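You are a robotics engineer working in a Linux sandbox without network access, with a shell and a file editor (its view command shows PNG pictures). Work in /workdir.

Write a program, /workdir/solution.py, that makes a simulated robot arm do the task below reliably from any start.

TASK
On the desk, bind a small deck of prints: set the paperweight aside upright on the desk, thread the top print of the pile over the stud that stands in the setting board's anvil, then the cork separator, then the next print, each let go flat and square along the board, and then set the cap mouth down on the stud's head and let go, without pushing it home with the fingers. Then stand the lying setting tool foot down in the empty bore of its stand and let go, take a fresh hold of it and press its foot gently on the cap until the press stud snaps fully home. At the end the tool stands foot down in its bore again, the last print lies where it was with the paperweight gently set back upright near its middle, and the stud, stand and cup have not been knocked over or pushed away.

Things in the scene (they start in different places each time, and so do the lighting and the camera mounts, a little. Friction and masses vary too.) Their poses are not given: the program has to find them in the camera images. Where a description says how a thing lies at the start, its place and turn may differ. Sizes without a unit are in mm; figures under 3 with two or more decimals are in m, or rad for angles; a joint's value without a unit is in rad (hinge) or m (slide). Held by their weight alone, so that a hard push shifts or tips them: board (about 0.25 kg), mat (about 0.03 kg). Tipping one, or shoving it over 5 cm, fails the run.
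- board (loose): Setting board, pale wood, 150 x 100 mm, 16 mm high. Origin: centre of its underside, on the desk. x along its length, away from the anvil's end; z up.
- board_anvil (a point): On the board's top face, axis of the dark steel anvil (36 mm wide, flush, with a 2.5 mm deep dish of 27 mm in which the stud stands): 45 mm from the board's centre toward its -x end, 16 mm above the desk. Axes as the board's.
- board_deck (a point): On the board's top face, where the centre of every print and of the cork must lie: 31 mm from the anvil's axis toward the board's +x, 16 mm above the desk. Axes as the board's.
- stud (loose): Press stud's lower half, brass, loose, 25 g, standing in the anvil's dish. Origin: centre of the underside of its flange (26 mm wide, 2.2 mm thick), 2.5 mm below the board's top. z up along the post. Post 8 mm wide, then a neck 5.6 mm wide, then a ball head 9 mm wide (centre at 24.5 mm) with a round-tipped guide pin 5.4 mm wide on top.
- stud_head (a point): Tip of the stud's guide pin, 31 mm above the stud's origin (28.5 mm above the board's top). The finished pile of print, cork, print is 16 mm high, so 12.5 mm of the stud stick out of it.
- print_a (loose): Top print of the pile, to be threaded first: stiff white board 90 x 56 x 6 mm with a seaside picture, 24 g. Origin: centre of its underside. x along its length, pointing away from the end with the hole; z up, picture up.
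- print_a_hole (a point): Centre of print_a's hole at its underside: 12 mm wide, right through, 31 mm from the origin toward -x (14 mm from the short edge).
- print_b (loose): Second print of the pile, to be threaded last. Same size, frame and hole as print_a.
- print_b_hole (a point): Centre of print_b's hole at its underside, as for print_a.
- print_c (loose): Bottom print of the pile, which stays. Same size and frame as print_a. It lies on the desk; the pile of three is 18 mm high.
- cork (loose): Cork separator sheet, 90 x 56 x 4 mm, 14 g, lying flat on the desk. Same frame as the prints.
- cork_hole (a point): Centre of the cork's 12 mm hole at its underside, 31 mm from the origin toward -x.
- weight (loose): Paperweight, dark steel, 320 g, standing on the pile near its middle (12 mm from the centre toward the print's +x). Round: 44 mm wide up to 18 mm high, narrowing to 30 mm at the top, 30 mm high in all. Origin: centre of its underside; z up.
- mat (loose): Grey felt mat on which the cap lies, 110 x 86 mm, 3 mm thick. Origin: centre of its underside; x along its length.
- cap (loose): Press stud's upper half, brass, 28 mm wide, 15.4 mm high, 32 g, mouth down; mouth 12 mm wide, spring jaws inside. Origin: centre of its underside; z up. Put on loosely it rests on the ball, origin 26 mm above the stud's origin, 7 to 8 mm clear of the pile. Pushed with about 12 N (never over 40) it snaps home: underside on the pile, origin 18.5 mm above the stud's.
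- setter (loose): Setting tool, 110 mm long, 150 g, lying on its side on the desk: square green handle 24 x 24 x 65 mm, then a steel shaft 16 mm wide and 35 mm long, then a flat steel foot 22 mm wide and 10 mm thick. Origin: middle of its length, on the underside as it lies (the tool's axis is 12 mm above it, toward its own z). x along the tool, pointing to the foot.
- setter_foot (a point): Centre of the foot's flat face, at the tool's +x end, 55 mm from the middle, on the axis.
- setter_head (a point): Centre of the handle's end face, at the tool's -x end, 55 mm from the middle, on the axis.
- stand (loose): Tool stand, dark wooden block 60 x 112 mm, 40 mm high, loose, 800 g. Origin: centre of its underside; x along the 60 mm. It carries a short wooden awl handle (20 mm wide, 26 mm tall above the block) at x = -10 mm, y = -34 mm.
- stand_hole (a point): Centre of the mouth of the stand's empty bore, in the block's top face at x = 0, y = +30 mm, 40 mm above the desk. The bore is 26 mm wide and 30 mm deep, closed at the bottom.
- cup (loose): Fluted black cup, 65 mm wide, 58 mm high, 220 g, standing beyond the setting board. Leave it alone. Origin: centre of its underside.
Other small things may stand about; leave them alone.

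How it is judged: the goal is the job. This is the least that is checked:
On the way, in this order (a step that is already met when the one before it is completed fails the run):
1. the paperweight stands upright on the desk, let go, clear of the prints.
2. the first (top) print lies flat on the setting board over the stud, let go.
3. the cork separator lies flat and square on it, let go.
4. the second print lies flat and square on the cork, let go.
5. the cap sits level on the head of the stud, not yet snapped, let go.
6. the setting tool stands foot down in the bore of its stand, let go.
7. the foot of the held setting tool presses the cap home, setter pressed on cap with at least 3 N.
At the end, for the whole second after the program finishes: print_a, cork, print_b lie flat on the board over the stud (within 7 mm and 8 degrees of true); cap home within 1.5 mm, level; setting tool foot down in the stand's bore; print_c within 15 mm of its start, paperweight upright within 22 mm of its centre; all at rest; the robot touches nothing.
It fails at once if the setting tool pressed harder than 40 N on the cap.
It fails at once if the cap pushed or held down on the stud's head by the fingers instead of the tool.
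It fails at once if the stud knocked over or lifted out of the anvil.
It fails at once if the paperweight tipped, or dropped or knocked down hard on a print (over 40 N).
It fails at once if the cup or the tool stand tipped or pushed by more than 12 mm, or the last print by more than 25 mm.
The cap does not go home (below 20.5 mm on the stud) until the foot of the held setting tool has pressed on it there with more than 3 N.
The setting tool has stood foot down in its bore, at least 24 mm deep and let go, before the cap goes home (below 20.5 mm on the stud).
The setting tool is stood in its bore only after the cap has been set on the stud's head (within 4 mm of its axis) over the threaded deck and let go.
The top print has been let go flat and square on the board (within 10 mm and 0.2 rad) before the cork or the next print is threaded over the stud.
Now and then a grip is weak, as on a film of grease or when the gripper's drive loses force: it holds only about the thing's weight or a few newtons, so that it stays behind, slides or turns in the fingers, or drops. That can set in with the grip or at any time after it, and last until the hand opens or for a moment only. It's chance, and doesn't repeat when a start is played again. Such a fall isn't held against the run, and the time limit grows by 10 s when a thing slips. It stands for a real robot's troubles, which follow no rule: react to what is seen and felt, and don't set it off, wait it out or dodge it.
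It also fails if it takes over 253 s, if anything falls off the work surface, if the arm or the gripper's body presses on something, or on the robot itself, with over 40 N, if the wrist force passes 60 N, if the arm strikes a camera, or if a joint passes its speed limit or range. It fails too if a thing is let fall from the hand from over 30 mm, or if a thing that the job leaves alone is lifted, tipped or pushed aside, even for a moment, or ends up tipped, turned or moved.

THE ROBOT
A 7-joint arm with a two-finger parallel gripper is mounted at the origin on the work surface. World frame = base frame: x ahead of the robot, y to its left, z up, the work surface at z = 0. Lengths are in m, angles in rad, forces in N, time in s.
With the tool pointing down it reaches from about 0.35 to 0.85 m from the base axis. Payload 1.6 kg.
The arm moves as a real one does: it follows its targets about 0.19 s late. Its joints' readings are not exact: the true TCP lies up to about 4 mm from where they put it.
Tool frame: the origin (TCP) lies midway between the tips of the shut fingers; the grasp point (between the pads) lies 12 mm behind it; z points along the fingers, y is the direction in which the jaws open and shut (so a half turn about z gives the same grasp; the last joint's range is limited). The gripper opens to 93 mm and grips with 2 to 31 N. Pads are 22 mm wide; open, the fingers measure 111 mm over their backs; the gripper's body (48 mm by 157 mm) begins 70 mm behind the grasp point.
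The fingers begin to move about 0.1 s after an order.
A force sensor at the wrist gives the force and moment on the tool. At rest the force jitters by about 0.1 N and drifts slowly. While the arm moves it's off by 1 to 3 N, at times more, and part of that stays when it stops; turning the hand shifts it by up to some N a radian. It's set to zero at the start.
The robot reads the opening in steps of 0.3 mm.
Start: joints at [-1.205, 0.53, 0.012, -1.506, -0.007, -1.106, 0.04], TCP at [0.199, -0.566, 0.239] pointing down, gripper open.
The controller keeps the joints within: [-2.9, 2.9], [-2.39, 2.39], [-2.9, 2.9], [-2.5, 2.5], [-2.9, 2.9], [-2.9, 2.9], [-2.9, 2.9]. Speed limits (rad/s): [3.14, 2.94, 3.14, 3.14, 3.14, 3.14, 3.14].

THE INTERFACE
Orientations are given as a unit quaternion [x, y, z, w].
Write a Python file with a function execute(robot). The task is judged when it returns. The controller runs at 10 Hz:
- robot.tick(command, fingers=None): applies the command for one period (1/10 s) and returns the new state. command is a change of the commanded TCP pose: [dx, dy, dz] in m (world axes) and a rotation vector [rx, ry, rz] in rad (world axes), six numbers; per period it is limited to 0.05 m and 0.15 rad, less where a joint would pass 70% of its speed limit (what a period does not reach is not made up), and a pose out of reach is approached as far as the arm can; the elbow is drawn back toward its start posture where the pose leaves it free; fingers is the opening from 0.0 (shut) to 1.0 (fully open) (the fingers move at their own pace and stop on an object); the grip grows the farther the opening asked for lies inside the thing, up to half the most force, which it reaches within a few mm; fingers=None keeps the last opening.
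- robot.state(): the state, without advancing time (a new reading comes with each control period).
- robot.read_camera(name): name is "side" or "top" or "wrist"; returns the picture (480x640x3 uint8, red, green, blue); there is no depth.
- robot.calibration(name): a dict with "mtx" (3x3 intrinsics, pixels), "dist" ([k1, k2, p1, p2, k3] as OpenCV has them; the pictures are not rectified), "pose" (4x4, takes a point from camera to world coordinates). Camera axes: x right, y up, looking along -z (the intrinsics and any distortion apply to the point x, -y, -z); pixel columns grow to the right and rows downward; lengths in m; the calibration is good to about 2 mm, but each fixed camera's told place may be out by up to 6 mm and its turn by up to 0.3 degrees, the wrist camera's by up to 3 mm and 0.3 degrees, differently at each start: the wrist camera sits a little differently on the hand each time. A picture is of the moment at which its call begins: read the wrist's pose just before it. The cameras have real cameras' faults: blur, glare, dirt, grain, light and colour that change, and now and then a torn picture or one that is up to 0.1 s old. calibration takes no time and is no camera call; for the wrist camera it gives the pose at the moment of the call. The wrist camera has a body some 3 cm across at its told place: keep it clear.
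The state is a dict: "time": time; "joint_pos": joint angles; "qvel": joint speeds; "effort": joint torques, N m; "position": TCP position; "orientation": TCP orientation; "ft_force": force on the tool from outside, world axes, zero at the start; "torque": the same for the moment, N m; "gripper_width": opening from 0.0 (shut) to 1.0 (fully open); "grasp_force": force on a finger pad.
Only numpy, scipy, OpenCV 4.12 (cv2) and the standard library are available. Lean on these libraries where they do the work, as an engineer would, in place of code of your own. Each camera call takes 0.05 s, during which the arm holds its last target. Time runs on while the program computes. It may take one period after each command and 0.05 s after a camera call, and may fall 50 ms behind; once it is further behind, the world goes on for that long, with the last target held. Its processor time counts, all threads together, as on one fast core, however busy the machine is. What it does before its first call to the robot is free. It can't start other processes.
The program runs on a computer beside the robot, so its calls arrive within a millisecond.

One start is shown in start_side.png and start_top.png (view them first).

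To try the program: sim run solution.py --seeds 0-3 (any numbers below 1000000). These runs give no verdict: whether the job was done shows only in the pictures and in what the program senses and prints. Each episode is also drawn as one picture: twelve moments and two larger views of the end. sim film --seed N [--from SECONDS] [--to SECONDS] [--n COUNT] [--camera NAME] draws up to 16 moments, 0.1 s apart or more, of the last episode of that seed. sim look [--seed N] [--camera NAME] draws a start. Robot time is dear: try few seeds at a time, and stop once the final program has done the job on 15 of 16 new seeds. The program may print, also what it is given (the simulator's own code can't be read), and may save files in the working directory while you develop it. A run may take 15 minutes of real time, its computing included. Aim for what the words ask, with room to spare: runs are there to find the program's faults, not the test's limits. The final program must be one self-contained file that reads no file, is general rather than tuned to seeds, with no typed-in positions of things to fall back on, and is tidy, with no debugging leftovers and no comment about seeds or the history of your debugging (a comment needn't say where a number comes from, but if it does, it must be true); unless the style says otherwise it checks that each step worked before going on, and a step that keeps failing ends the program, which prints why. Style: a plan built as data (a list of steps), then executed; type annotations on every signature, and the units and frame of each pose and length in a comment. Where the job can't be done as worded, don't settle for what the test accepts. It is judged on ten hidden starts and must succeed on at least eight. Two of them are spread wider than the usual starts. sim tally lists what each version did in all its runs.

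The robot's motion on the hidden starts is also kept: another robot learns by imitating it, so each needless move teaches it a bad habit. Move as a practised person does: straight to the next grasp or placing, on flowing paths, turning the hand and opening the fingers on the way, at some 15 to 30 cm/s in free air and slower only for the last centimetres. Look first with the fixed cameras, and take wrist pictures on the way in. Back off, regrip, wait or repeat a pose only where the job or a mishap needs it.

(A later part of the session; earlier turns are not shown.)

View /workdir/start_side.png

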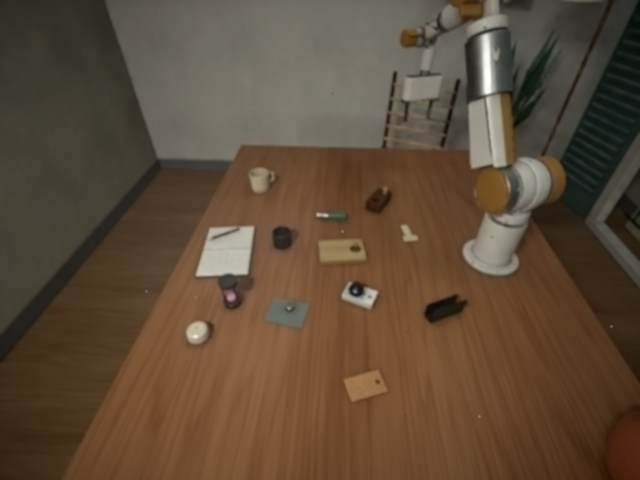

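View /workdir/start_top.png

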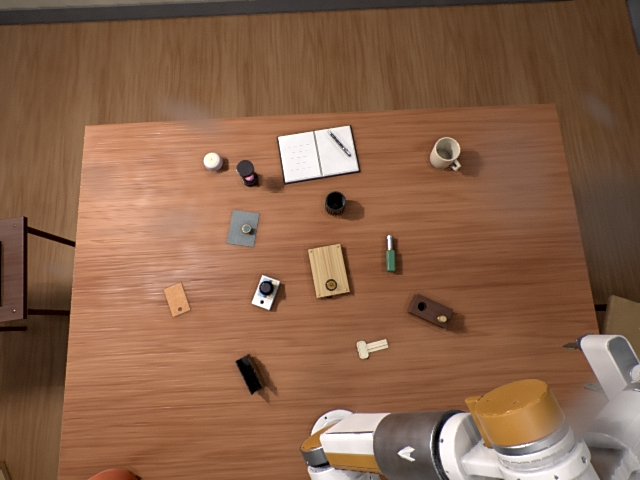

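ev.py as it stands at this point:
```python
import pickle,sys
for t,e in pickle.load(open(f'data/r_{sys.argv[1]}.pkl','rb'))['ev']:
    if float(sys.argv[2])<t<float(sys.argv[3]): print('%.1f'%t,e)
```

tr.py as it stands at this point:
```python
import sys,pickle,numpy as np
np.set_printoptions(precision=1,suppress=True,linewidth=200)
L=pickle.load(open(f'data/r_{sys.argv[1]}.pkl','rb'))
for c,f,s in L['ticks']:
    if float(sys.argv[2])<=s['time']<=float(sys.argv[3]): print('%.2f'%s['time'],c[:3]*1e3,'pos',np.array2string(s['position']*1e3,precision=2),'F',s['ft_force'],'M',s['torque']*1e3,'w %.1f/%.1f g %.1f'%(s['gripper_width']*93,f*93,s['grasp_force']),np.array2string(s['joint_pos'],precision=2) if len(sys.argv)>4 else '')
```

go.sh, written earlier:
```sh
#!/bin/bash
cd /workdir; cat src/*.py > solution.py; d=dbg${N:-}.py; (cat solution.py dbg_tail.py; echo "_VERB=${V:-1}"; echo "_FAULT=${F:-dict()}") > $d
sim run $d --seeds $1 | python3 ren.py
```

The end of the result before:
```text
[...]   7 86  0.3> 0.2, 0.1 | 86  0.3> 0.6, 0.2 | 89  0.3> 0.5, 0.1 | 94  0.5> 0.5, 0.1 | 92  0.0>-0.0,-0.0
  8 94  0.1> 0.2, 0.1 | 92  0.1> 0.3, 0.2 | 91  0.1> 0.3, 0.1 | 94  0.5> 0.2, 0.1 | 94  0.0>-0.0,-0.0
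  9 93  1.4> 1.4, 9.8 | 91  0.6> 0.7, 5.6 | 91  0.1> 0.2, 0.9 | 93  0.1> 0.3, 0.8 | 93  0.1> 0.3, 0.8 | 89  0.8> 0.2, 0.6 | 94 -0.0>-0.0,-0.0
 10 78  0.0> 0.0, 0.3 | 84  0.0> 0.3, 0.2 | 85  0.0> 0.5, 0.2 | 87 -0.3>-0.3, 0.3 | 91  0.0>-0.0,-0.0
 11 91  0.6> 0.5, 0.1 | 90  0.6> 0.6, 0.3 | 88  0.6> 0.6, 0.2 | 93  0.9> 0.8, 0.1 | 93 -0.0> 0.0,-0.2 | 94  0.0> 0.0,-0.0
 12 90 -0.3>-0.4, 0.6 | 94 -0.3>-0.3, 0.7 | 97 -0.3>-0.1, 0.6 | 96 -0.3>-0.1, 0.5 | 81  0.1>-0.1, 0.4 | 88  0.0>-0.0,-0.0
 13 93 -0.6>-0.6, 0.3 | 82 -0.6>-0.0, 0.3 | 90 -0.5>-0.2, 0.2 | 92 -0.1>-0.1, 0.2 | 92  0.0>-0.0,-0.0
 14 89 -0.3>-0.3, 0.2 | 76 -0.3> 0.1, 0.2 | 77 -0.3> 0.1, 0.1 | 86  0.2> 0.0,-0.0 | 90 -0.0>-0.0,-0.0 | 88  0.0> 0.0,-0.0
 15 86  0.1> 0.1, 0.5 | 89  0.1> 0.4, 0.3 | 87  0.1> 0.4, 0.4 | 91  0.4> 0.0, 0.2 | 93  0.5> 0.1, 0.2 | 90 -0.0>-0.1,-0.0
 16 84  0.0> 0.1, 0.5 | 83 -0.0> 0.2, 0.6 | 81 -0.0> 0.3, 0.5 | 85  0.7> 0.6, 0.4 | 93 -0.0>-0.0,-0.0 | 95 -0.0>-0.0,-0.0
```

```bash
cd /workdir; (sim run solution.py --seeds 102 > o1 & sim run solution.py --seeds 104-105 > o2 & sim run solution.py --seeds 106-107 > o3 & wait); cat o1 o2 o3 | grep -v '^ *printed' | cut -c1-200
```

```text
seed 102: ran (84.1 s, 1.45 s of it while the program computed)
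  peaks (forces smoothed over 0.04 s; joint_speed as a share of its limit): {'wrist_N': 21.27, 'joint_speed': 0.33}
    Done in 82.8 s.
seed 102 drawn, picture: /workdir/pics/film_59_102.png
1 run
seed 104: ran (79.72 s, 1.37 s of it while the program computed)
  peaks (forces smoothed over 0.04 s; joint_speed as a share of its limit): {'wrist_N': 18.6, 'joint_speed': 0.34}
    Done in 78.4 s.
seed 105: ran (85.8 s, 2.75 s of it while the program computed)
  peaks (forces smoothed over 0.04 s; joint_speed as a share of its limit): {'wrist_N': 18.7, 'joint_speed': 0.44}
    Done in 84.5 s.
seed 104 drawn, picture: /workdir/pics/film_62_104.png
seed 105 drawn, picture: /workdir/pics/film_62_105.png
2 run
seed 106: ran (98.02 s, 3.62 s of it while the program computed)
  peaks (forces smoothed over 0.04 s; joint_speed as a share of its limit): {'wrist_N': 20.88, 'joint_speed': 0.39}
    33.0 s, thread the next print: the thing has slipped out of the fingers
    76.2 s, press the cap home and put the tool back: the setter slid up between the fingers
    Done in 96.7 s.
seed 107: ran (84.67 s, 1.92 s of it while the program computed)
  peaks (forces smoothed over 0.04 s; joint_speed as a share of its limit): {'wrist_N': 22.2, 'joint_speed': 0.32}
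    Done in 83.3 s.
seed 106 drawn, picture: /workdir/pics/film_61_106.png
seed 107 drawn, picture: /workdir/pics/film_61_107.png
2 run
```

```bash
cd /workdir; (sim run solution.py --seeds 108-109 > o1 & sim run solution.py --seeds 110-111 > o2 & wait); cat o1 o2 | grep -v '^ *printed' | cut -c1-200; sim film --seed 106 --from 84 --to 91.5 --n 16 --camera wrist
```

```text
seed 108: ran (78.43 s, 1.38 s of it while the program computed)
  peaks (forces smoothed over 0.04 s; joint_speed as a share of its limit): {'wrist_N': 19.52, 'joint_speed': 0.36}
    Done in 77.1 s.
seed 109: ran (85.04 s, 1.19 s of it while the program computed)
  peaks (forces smoothed over 0.04 s; joint_speed as a share of its limit): {'wrist_N': 18.81, 'joint_speed': 0.39}
    Done in 83.7 s.
seed 108 drawn, picture: /workdir/pics/film_64_108.png
seed 109 drawn, picture: /workdir/pics/film_64_109.png
2 run
seed 110: ran (104.69 s, 1.54 s of it while the program computed)
  peaks (forces smoothed over 0.04 s; joint_speed as a share of its limit): {'wrist_N': 20.92, 'joint_speed': 0.38}
    71.6 s, press the cap home and put the tool back: the setter slid up between the fingers
    83.6 s, press the cap home and put the tool back: the setter slid up between the fingers
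    Done in 103.3 s.
seed 111: ran (83.98 s, 1.23 s of it while the program computed)
  peaks (forces smoothed over 0.04 s; joint_speed as a share of its limit): {'wrist_N': 20.03, 'joint_speed': 0.39}
    Done in 82.6 s.
seed 110 drawn, picture: /workdir/pics/film_66_110.png
seed 111 drawn, picture: /workdir/pics/film_66_111.png
2 run
picture: /workdir/pics/part_4_106.png
```

```bash
cd /workdir; sim film --seed 110 --from 66.5 --to 69.5 --n 8 --camera wrist; sim film --seed 110 --from 78.5 --to 81.5 --n 8 --camera wrist;  V=0 ./go.sh 110; python3 ev.py 110 58 110
```

View /workdir/pics/part_4_106.png

```text
picture: /workdir/pics/part_5_110.png
picture: /workdir/pics/part_6_110.png
seed 110: ran (81.39 s, 0.94 s of it while the program computed)
  peaks (forces smoothed over 0.04 s; joint_speed as a share of its limit): {'wrist_N': 20.05, 'joint_speed': 0.38}
  printed:
    Done in 80.0 s.
seed 110 drawn, picture: /workdir/pics/film_67_110.png
1 run
59.4 lower -> -0.18  F [-2.3  1.8  2.9  2.2 -1. ] off [-0.2 -0.  -0.2]
59.9 let go
62.0 fit SETTER  sup 0.70 at [464.6 -66.2  67. ] d [0.5 0.8 0.8] rot [0.3 0.  0. ]
62.4 grip 23.8 mm 15.5 N z 92.3
63.3 fit SETTER  sup 0.80 at [461.7 -49.4 135.8] d [-0.  -0.5 -0. ] rot [-0.  -0.  -0.5]
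63.3    in hand [-11.3  -0.6  25.3]
64.3 fit SETTER  sup 0.95 at [435.5  45.1 129. ] d [-0.  -0.1 -0. ] rot [ 0.  -0.   0.6]
64.3    in hand [-11.3  -0.5  25.3]
64.3 fit BOARD   sup 0.99 at [491.1  40.3   2.8] d [-0.2 -0.1 -0.1] rot [ 0.  -0.   0.1]
65.9 lower -> None  F [-1.4 -1.3 -1.4 -1.3  1.2] off [ 0.  -0.1 -1.2]
67.8 fit SETTER  sup 0.83 at [439.1  34.5 132.9] d [ 0.  -0.2  0. ] rot [-0.   0.1  0. ]
67.8    in hand [-11.3  -0.2  24.2]
68.7 fit SETTER  sup 0.87 at [463.4 -65.7 139.7] d [0.  0.2 0. ] rot [-0.   0.  -0.2]
68.7    in hand [-11.2  -0.4  24.3]
68.7 fit STAND   sup 0.82 at [ 482.3 -101.     2.4] d [ 0.1  0.2 -0.1] rot [-0.1  0.   0.1]
71.5 lower -> 0.65  F [-1.4  8.7  9.2  3.1 -1.8] off [-0.1 -0.   0.7]
72.0 let go
72.0 fit SETTER  sup 0.60 at [463.2 -66.6  68.5] d [-1.2 -0.5 -0.2] rot [-0.7  0.   0.1]
75.0 lower -> None  F [-0.1  0.3  0.  -0.3 -0.2] off [-0.6 -0.3 -0.5]
75.3 grip 42.7 mm 15.5 N z 11.7
78.4 lower -> -0.27  F [-3.5  2.6  2.1  0.3 -2.3] off [ 0.1 -0.  -0.2]
78.8 let go
78.8 fit WEIGHT  sup 0.81 at [536.7 275.6  10.7] d [-0.8  0.3 -0.5] rot [-0.  0. -0.]
80.0 fit PRINT   sup 0.73 at [534.  274.7   5. ] d [ 0.4  0.3 -0.1] rot [-0.  -0.2  0. ]
```

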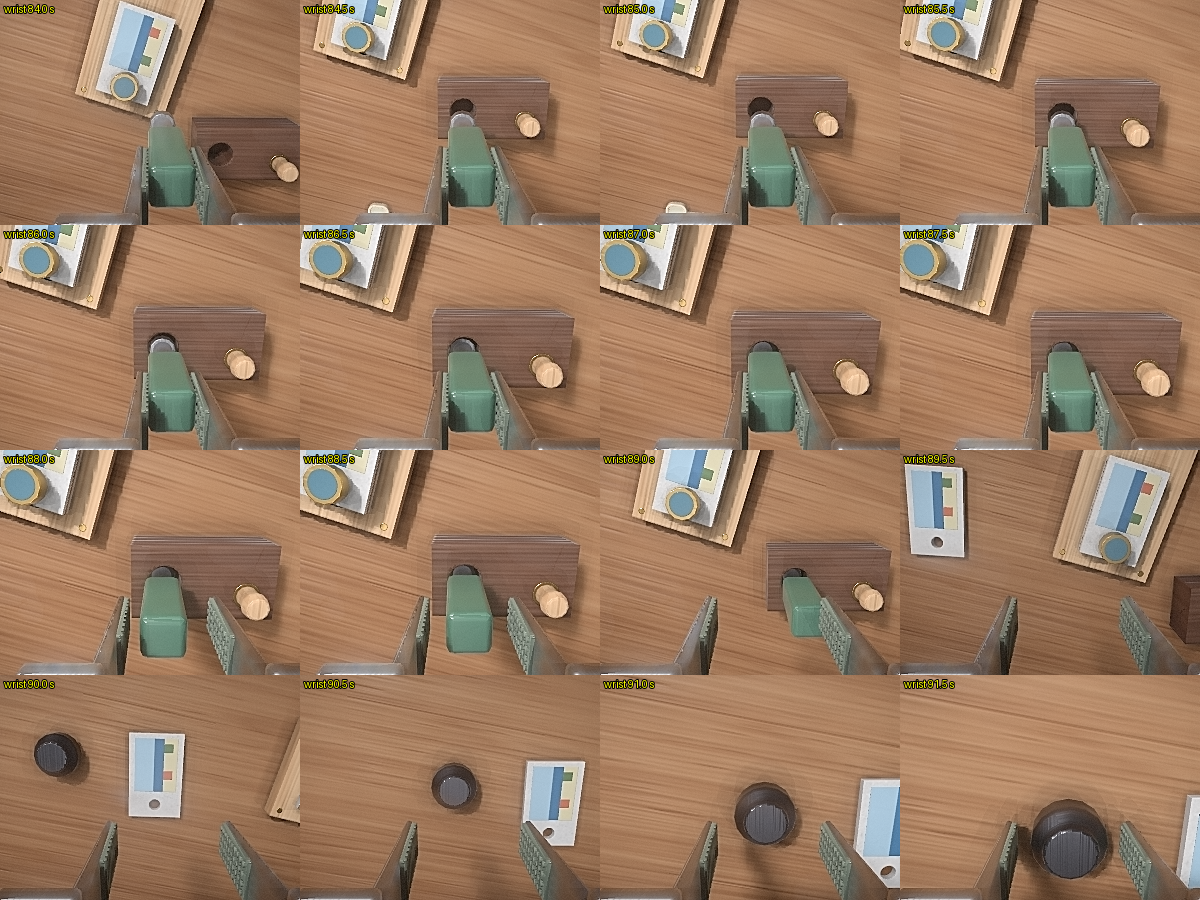

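```bash
cd /workdir; python3 -c "
import cv2,numpy as np
cv2.imwrite('m.png',np.vstack([cv2.imread('pics/part_5_110.png'),cv2.imread('pics/part_6_110.png')]))"; python3 tr.py 110 65.7 67.4
```

View /workdir/m.png

```text
65.73 [ 0.   0.  -0.5] pos [445.21  40.42 137.48] F [-0.4  0.7 -1.4] M [-15.   -9.2  -3. ] w 23.8/12.0 g 15.5 
65.83 [ 0.   0.  -0.5] pos [445.21  40.42 136.97] F [-0.3  0.4 -1.3] M [-15.4   0.3   2.1] w 23.8/12.0 g 15.5 
65.93 [0.  0.  0.9] pos [445.25  40.4  136.63] F [-0.1  0.6  1.2] M [25.3 38.1 -2.7] w 23.8/12.0 g 15.5 
66.03 [ 0.  0. -1.] pos [445.2   40.4  136.62] F [0.  0.5 1. ] M [38.1 -9.1 -4.4] w 23.8/12.0 g 15.5 
66.13 [ 0.  0. -1.] pos [445.26  40.4  136.52] F [-0.6  0.4  2.4] M [ 17.4 110.7   2. ] w 23.8/12.0 g 15.5 
66.23 [ 0.  0. -1.] pos [445.45  40.35 136.06] F [-0.7  0.4  6.4] M [ 30.3 284.9   0.2] w 23.8/12.0 g 15.5 
66.33 [ 0.  0. -1.] pos [445.65  40.33 135.37] F [-2.   0.6  7.6] M [ 27.  393.7 -15.9] w 23.8/12.0 g 15.5 
66.43 [ 0.   0.  -0.3] pos [445.72  40.35 134.37] F [-1.4  0.7  4.9] M [ 18.1 250.2  -2.8] w 23.8/12.0 g 15.5 
66.53 [ 0.  0. -1.] pos [445.56  40.43 133.2 ] F [ 0.5  0.5 -1.6] M [ -5.2 -20.5   4.7] w 23.8/12.0 g 15.5 
66.63 [ 0.  0. -1.] pos [444.92  40.47 131.95] F [-0.1  0.  -1.6] M [-8.4 -3.  -4.2] w 23.8/12.0 g 15.5 
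66.73 [ 0.  0. -1.] pos [444.97  40.43 131.05] F [-0.3  0.2 -1.7] M [-10.1  -8.9   3.8] w 23.8/12.0 g 15.5 
66.83 [ 0.  0. -1.] pos [445.13  40.42 130.25] F [ 0.2  0.6 -1.7] M [-16.7   4.7  13.1] w 23.8/12.0 g 15.5 
66.93 [ 0.  0. -1.] pos [445.23  40.4  129.46] F [-0.3  0.2  7.8] M [ 52.  193.1  -1.5] w 23.8/12.0 g 15.5 
67.03 [ 0.   0.  -0.3] pos [445.41  40.29 129.38] F [-2.   0.9 15.1] M [235.6 547.6   0.6] w 23.8/12.0 g 15.5 
67.13 [ 0.   0.  -0.3] pos [445.79  40.2  129.28] F [-2.3  0.8 19.2] M [160.9 569.1  -1.4] w 23.8/12.0 g 15.5 
67.23 [0.  0.  2.8] pos [446.02  40.1  129.26] F [-2.5  1.1 19.3] M [152.7 665.4   1.1] w 23.8/12.0 g 15.5 
67.33 [0.  0.  1.2] pos [445.86  40.18 129.37] F [-1.   0.7  9.7] M [ 90.7 246.8   5.7] w 23.8/12.0 g 15.5
```

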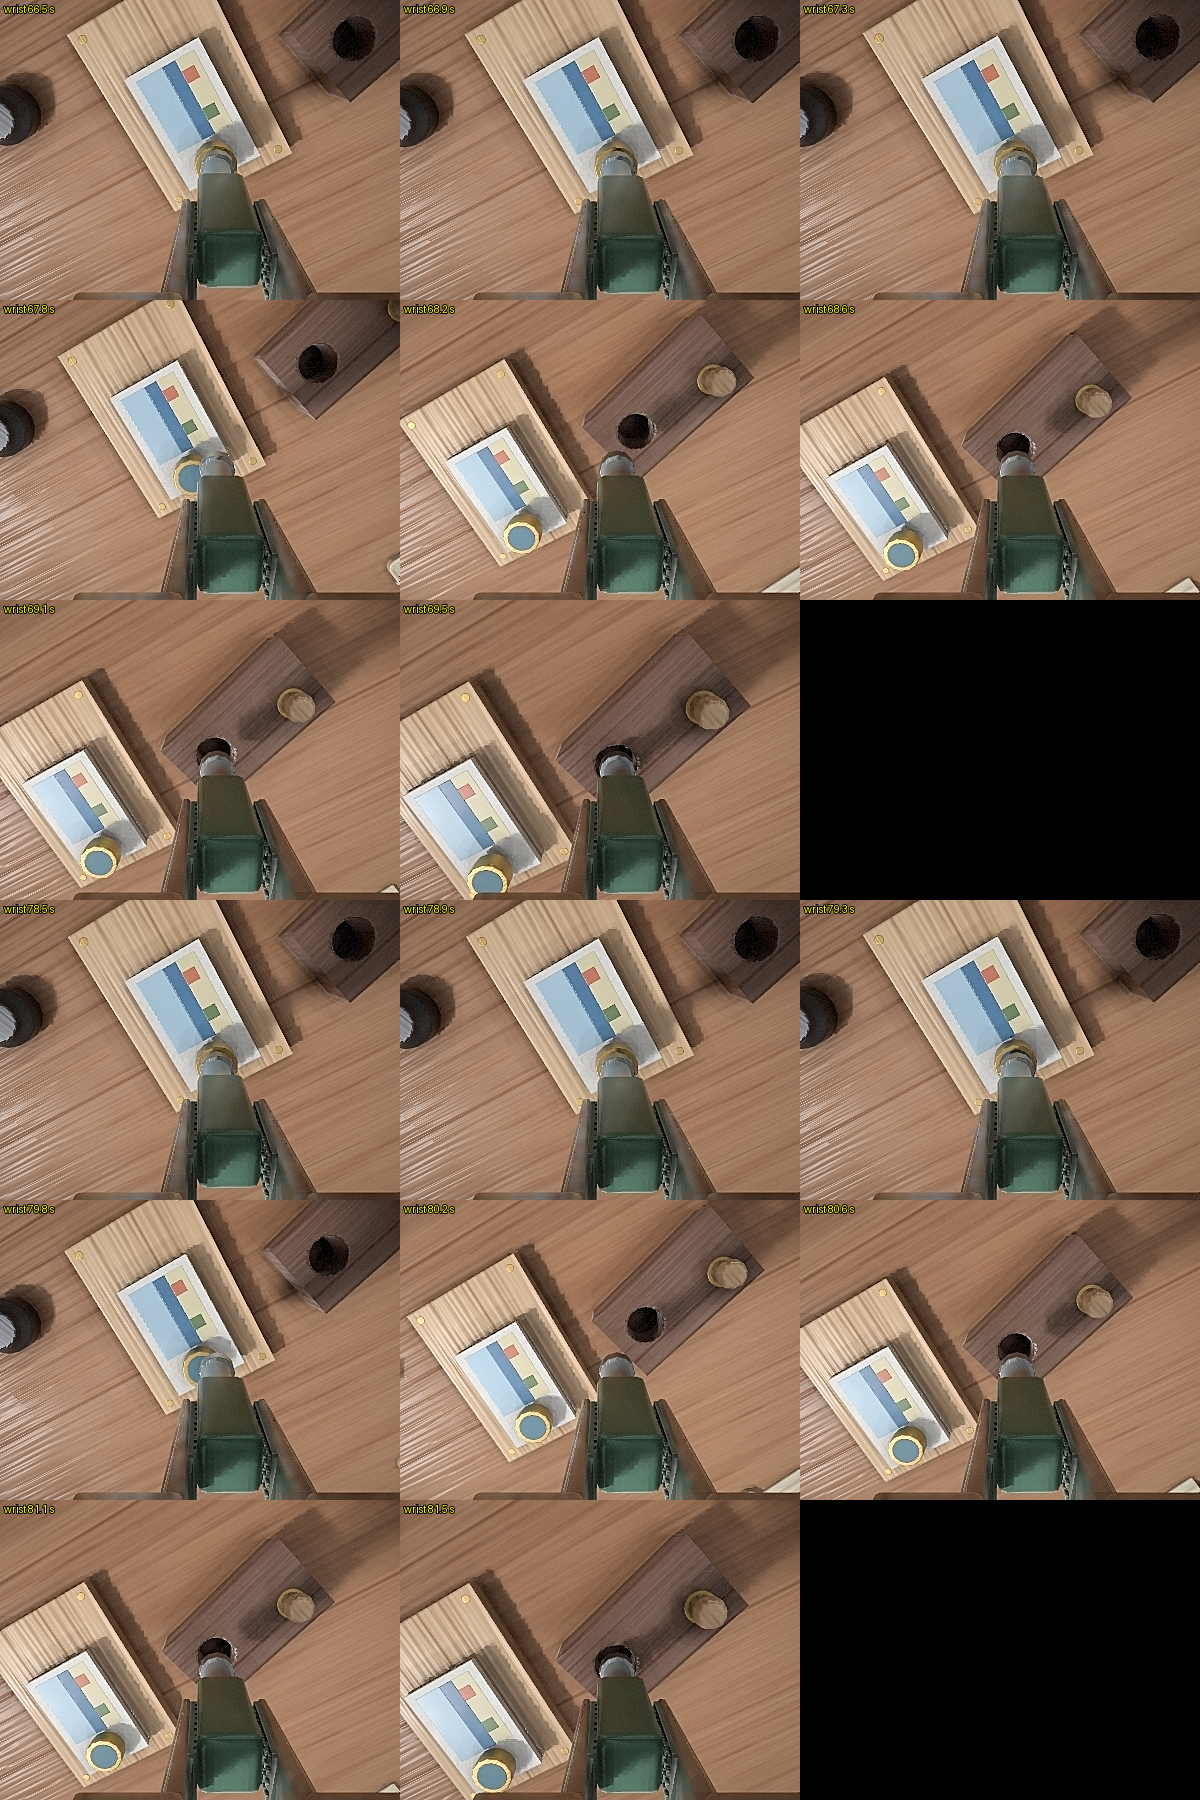

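```bash
cd /workdir; md5sum solution.py; (sim run solution.py --seeds 112-113 > o1 & sim run solution.py --seeds 114-115 > o2 & wait); cat o1 o2 | grep -v '^ *printed' | cut -c1-200
```

```text
7e2ff23dfbbb50d31eb1588ca5377d26  solution.py
seed 112: ran (86.7 s, 1.3 s of it while the program computed)
  peaks (forces smoothed over 0.04 s; joint_speed as a share of its limit): {'wrist_N': 17.54, 'joint_speed': 0.41}
    7.5 s, set the paperweight aside: the thing has slipped out of the fingers
    Done in 85.3 s.
seed 113: ran (80.52 s, 1.07 s of it while the program computed)
  peaks (forces smoothed over 0.04 s; joint_speed as a share of its limit): {'wrist_N': 18.8, 'joint_speed': 0.46}
    Done in 79.2 s.
seed 112 drawn, picture: /workdir/pics/film_69_112.png
seed 113 drawn, picture: /workdir/pics/film_69_113.png
2 run
seed 114: ran (82.73 s, 1.07 s of it while the program computed)
  peaks (forces smoothed over 0.04 s; joint_speed as a share of its limit): {'wrist_N': 17.45, 'joint_speed': 0.38}
    Done in 81.4 s.
seed 115: ran (89.24 s, 1.54 s of it while the program computed)
  peaks (forces smoothed over 0.04 s; joint_speed as a share of its limit): {'wrist_N': 19.71, 'joint_speed': 0.4}
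    50.1 s, stand the setting tool in its bore: the thing has slipped out of the fingers
    Done in 87.9 s.
seed 114 drawn, picture: /workdir/pics/film_71_114.png
seed 115 drawn, picture: /workdir/pics/film_71_115.png
2 run
```

```bash
cd /workdir; (sim run solution.py --seeds 116-117 > o1 & sim run solution.py --seeds 118-119 > o2 & wait); cat o1 o2 | grep -v '^ *printed' | cut -c1-200; sim tally | tail -8
```

```text
seed 116: ran (94.45 s, 0.75 s of it while the program computed)
  peaks (forces smoothed over 0.04 s; joint_speed as a share of its limit): {'wrist_N': 24.96, 'joint_speed': 0.35}
    72.3 s, press the cap home and put the tool back: the setter slid up between the fingers
    Done in 93.1 s.
seed 117: ran (83.04 s, 1.09 s of it while the program computed)
  peaks (forces smoothed over 0.04 s; joint_speed as a share of its limit): {'wrist_N': 21.41, 'joint_speed': 0.4}
    Done in 81.7 s.
seed 116 drawn, picture: /workdir/pics/film_75_116.png
seed 117 drawn, picture: /workdir/pics/film_75_117.png
2 run
seed 118: ran (84.21 s, 0.76 s of it while the program computed)
  peaks (forces smoothed over 0.04 s; joint_speed as a share of its limit): {'wrist_N': 18.44, 'joint_speed': 0.42}
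    Done in 82.9 s.
seed 119: ran (95.29 s, 0.99 s of it while the program computed)
  peaks (forces smoothed over 0.04 s; joint_speed as a share of its limit): {'wrist_N': 18.52, 'joint_speed': 0.33}
    71.6 s, press the cap home and put the tool back: the setter slid up between the fingers
    Done in 93.9 s.
seed 118 drawn, picture: /workdir/pics/film_73_118.png
seed 119 drawn, picture: /workdir/pics/film_73_119.png
2 run
version 19, dbg3.py: 1 runs, on seeds 12; peak wrist force 18 N, highest fall 56 mm, largest shift of a thing to be left alone 1 mm
version 20, dbg3.py: 1 runs, on seeds 16; peak wrist force 23 N, highest fall 10 mm, largest shift of a thing to be left alone 0 mm
version 21, dbg1.py: 1 runs, on seeds 14; peak wrist force 18 N, highest fall 17 mm, largest shift of a thing to be left alone 28 mm
version 22, dbg2.py: 1 runs, on seeds 15; peak wrist force 18 N, highest fall 27 mm, largest shift of a thing to be left alone 1 mm
version 23, solution.py: 4 runs, on seeds 100-103; peak wrist force 22 N, highest fall 1 mm, largest shift of a thing to be left alone 0 mm
version 24, dbg.py: 1 runs, on seeds 102; peak wrist force 28 N, highest fall 1 mm, largest shift of a thing to be left alone 0 mm
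version 25, solution.py as it stands: 17 runs, on seeds 102,104-119; peak wrist force 25 N, highest fall 1 mm, largest shift of a thing to be left alone 0 mm
version 26, dbg.py: 1 runs, on seeds 110; peak wrist force 20 N, highest fall 1 mm, largest shift of a thing to be left alone 0 mm
```

```bash
cd /workdir; cat > t16.py <<'EOF'
import cv2,numpy as np,glob,subprocess,re
T={104:78.4,105:84.5,106:96.7,107:83.3,108:77.1,109:83.7,110:80.0,111:82.6,112:85.3,113:79.2,114:81.4,115:87.9,116:93.1,117:81.7,118:82.9,119:93.9}
A=[];B=[]
for s,t in T.items():
    f=sorted(glob.glob(f'pics/film_*_{s}.png'))[0];im=cv2.imread(f)
    top=cv2.resize(im[800:1025,720:1080],(480,300),interpolation=cv2.INTER_CUBIC);top[200:,:100]=cv2.resize(im[790:1050,200:460],(100,100),interpolation=cv2.INTER_AREA)
    cv2.putText(top,str(s),(5,20),0,.7,(0,255,255),2);A.append(top)
    o=subprocess.run(f'sim film --seed {s} --from {t-12.4:.1f} --to {t-12.3:.1f} --n 1 --camera wrist',shell=True,capture_output=True,text=True).stdout
    w=cv2.imread(re.search(r'/\S+png',o).group(0));w=w[:, :w.shape[0]*4//3];w=cv2.resize(w,(480,360));cv2.putText(w,str(s),(400,20),0,.7,(0,255,255),2);B.append(w)
g=lambda X:np.vstack([np.hstack(X[i:i+4]) for i in range(0,16,4)])
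cv2.imwrite('m.png',g(A));cv2.imwrite('m2.png',g(B))
EOF
python3 t16.py
```

View /workdir/m.png

View /workdir/m2.png

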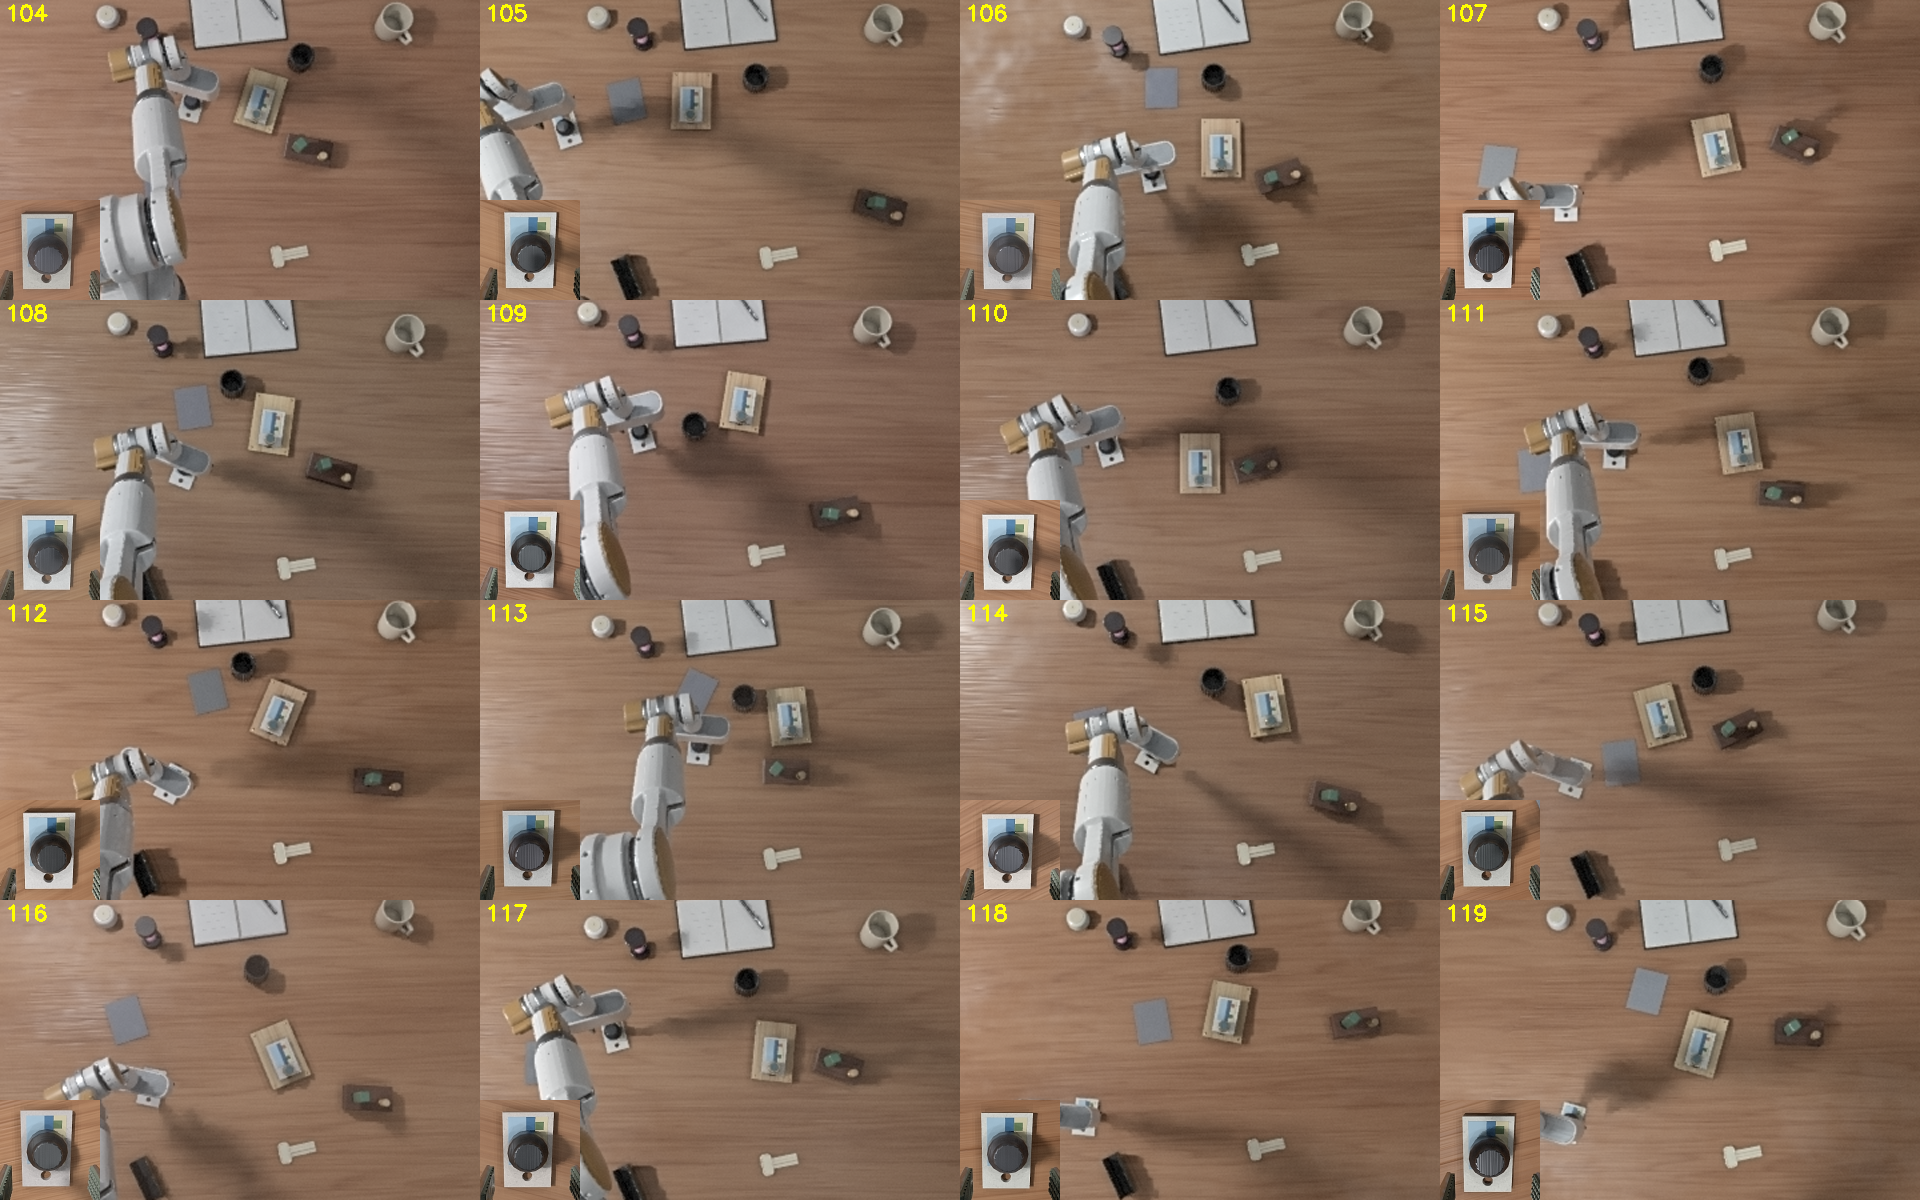

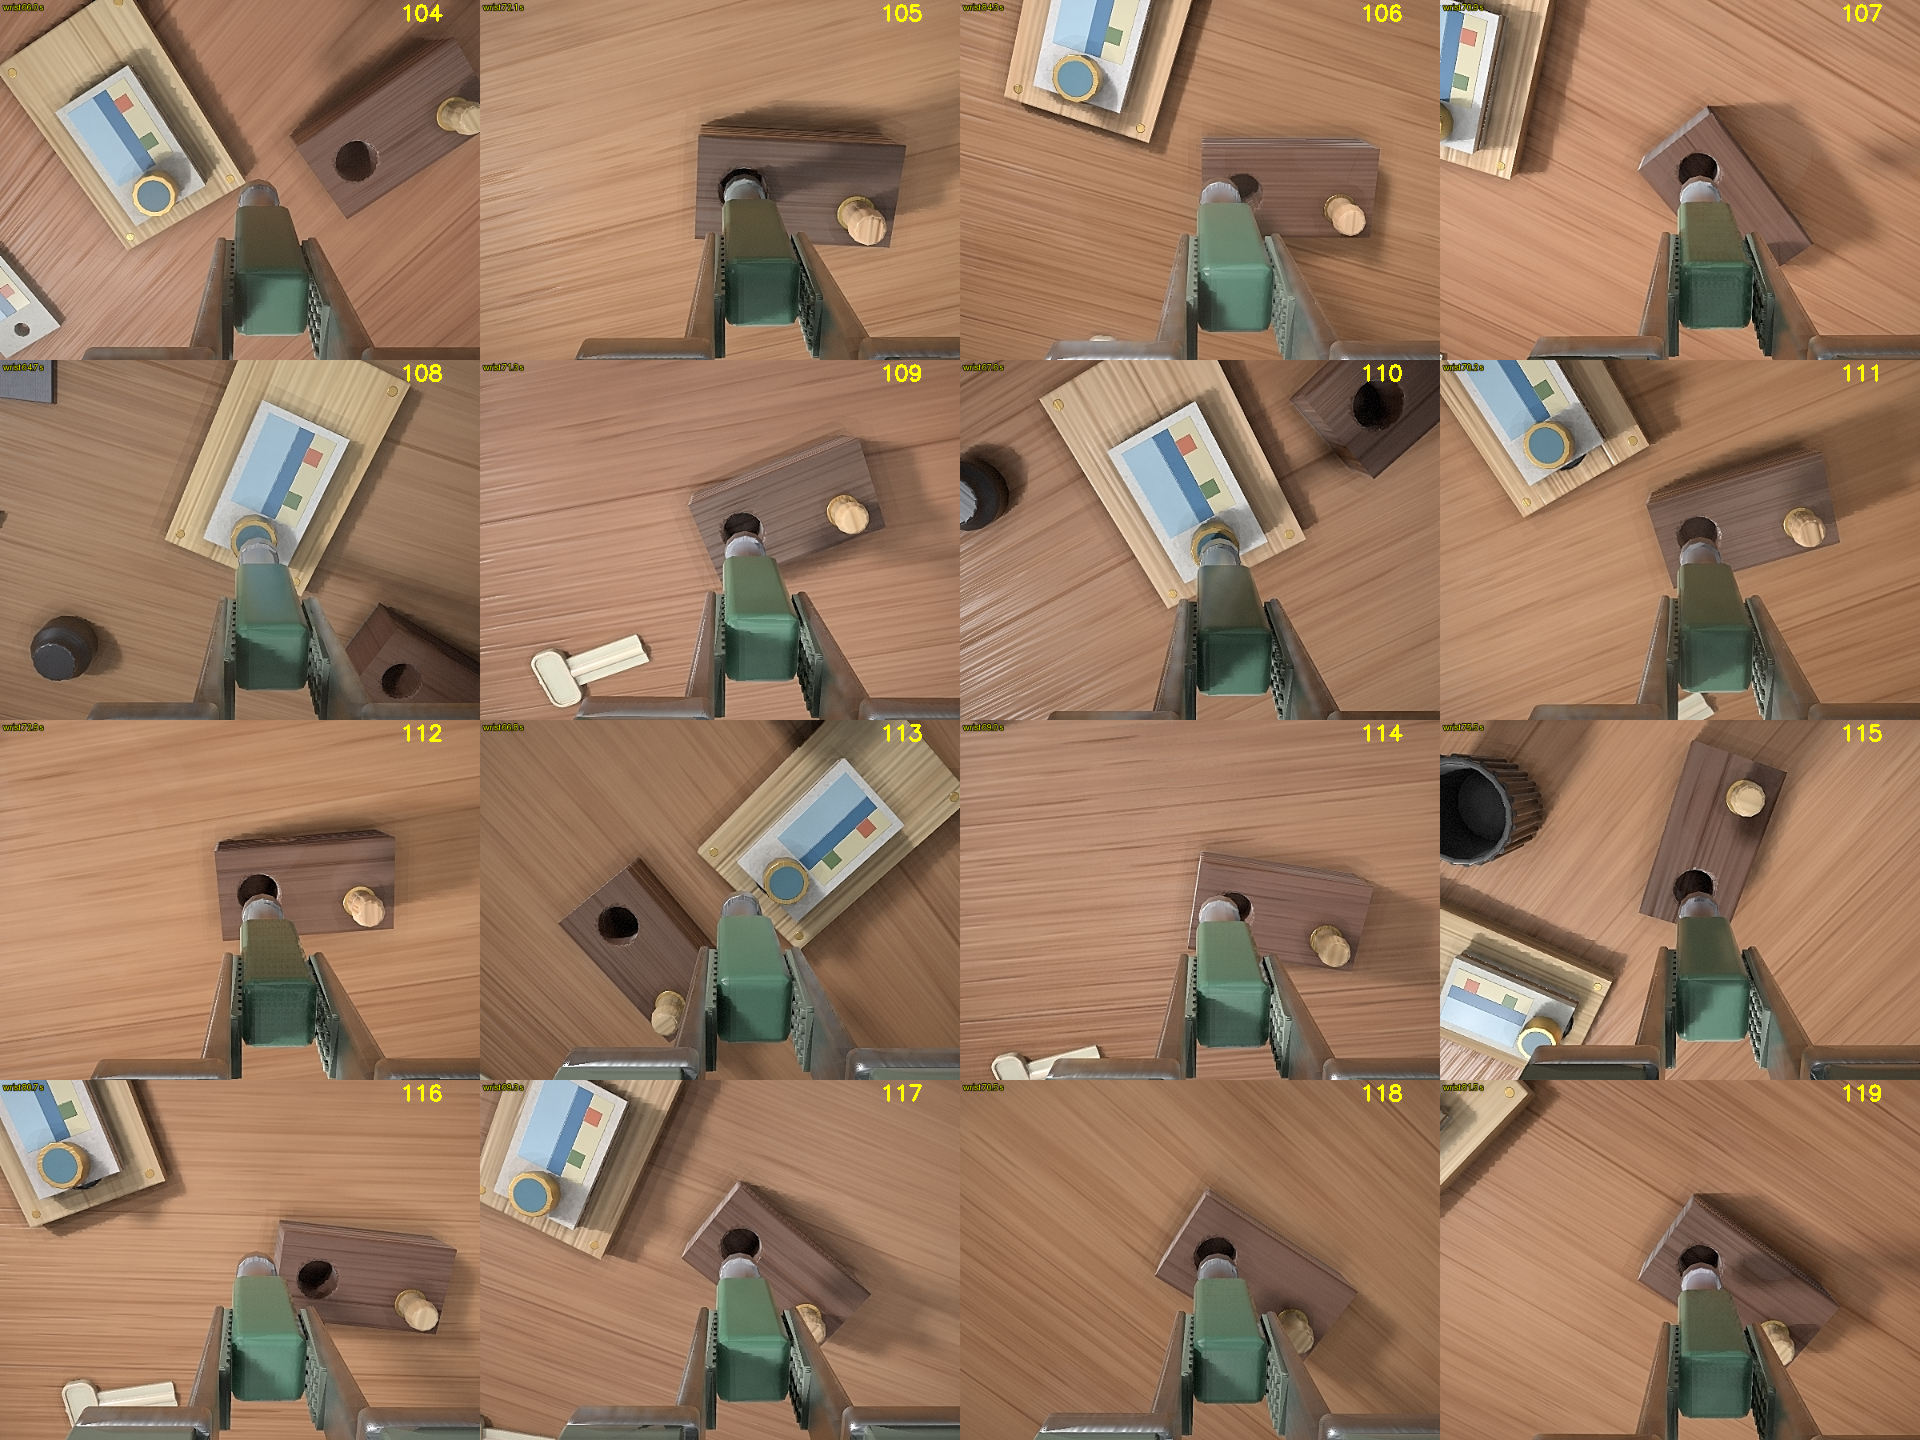

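```bash
cd /workdir; md5sum solution.py; grep -niE 'seed|debug|open\(|pickle|todo' solution.py; python3 -m pyflakes solution.py; sim tally | grep 'as it stands'
```

```text
7e2ff23dfbbb50d31eb1588ca5377d26  solution.py
version 25, solution.py as it stands: 17 runs, on seeds 102,104-119; peak wrist force 25 N, highest fall 1 mm, largest shift of a thing to be left alone 0 mm
```

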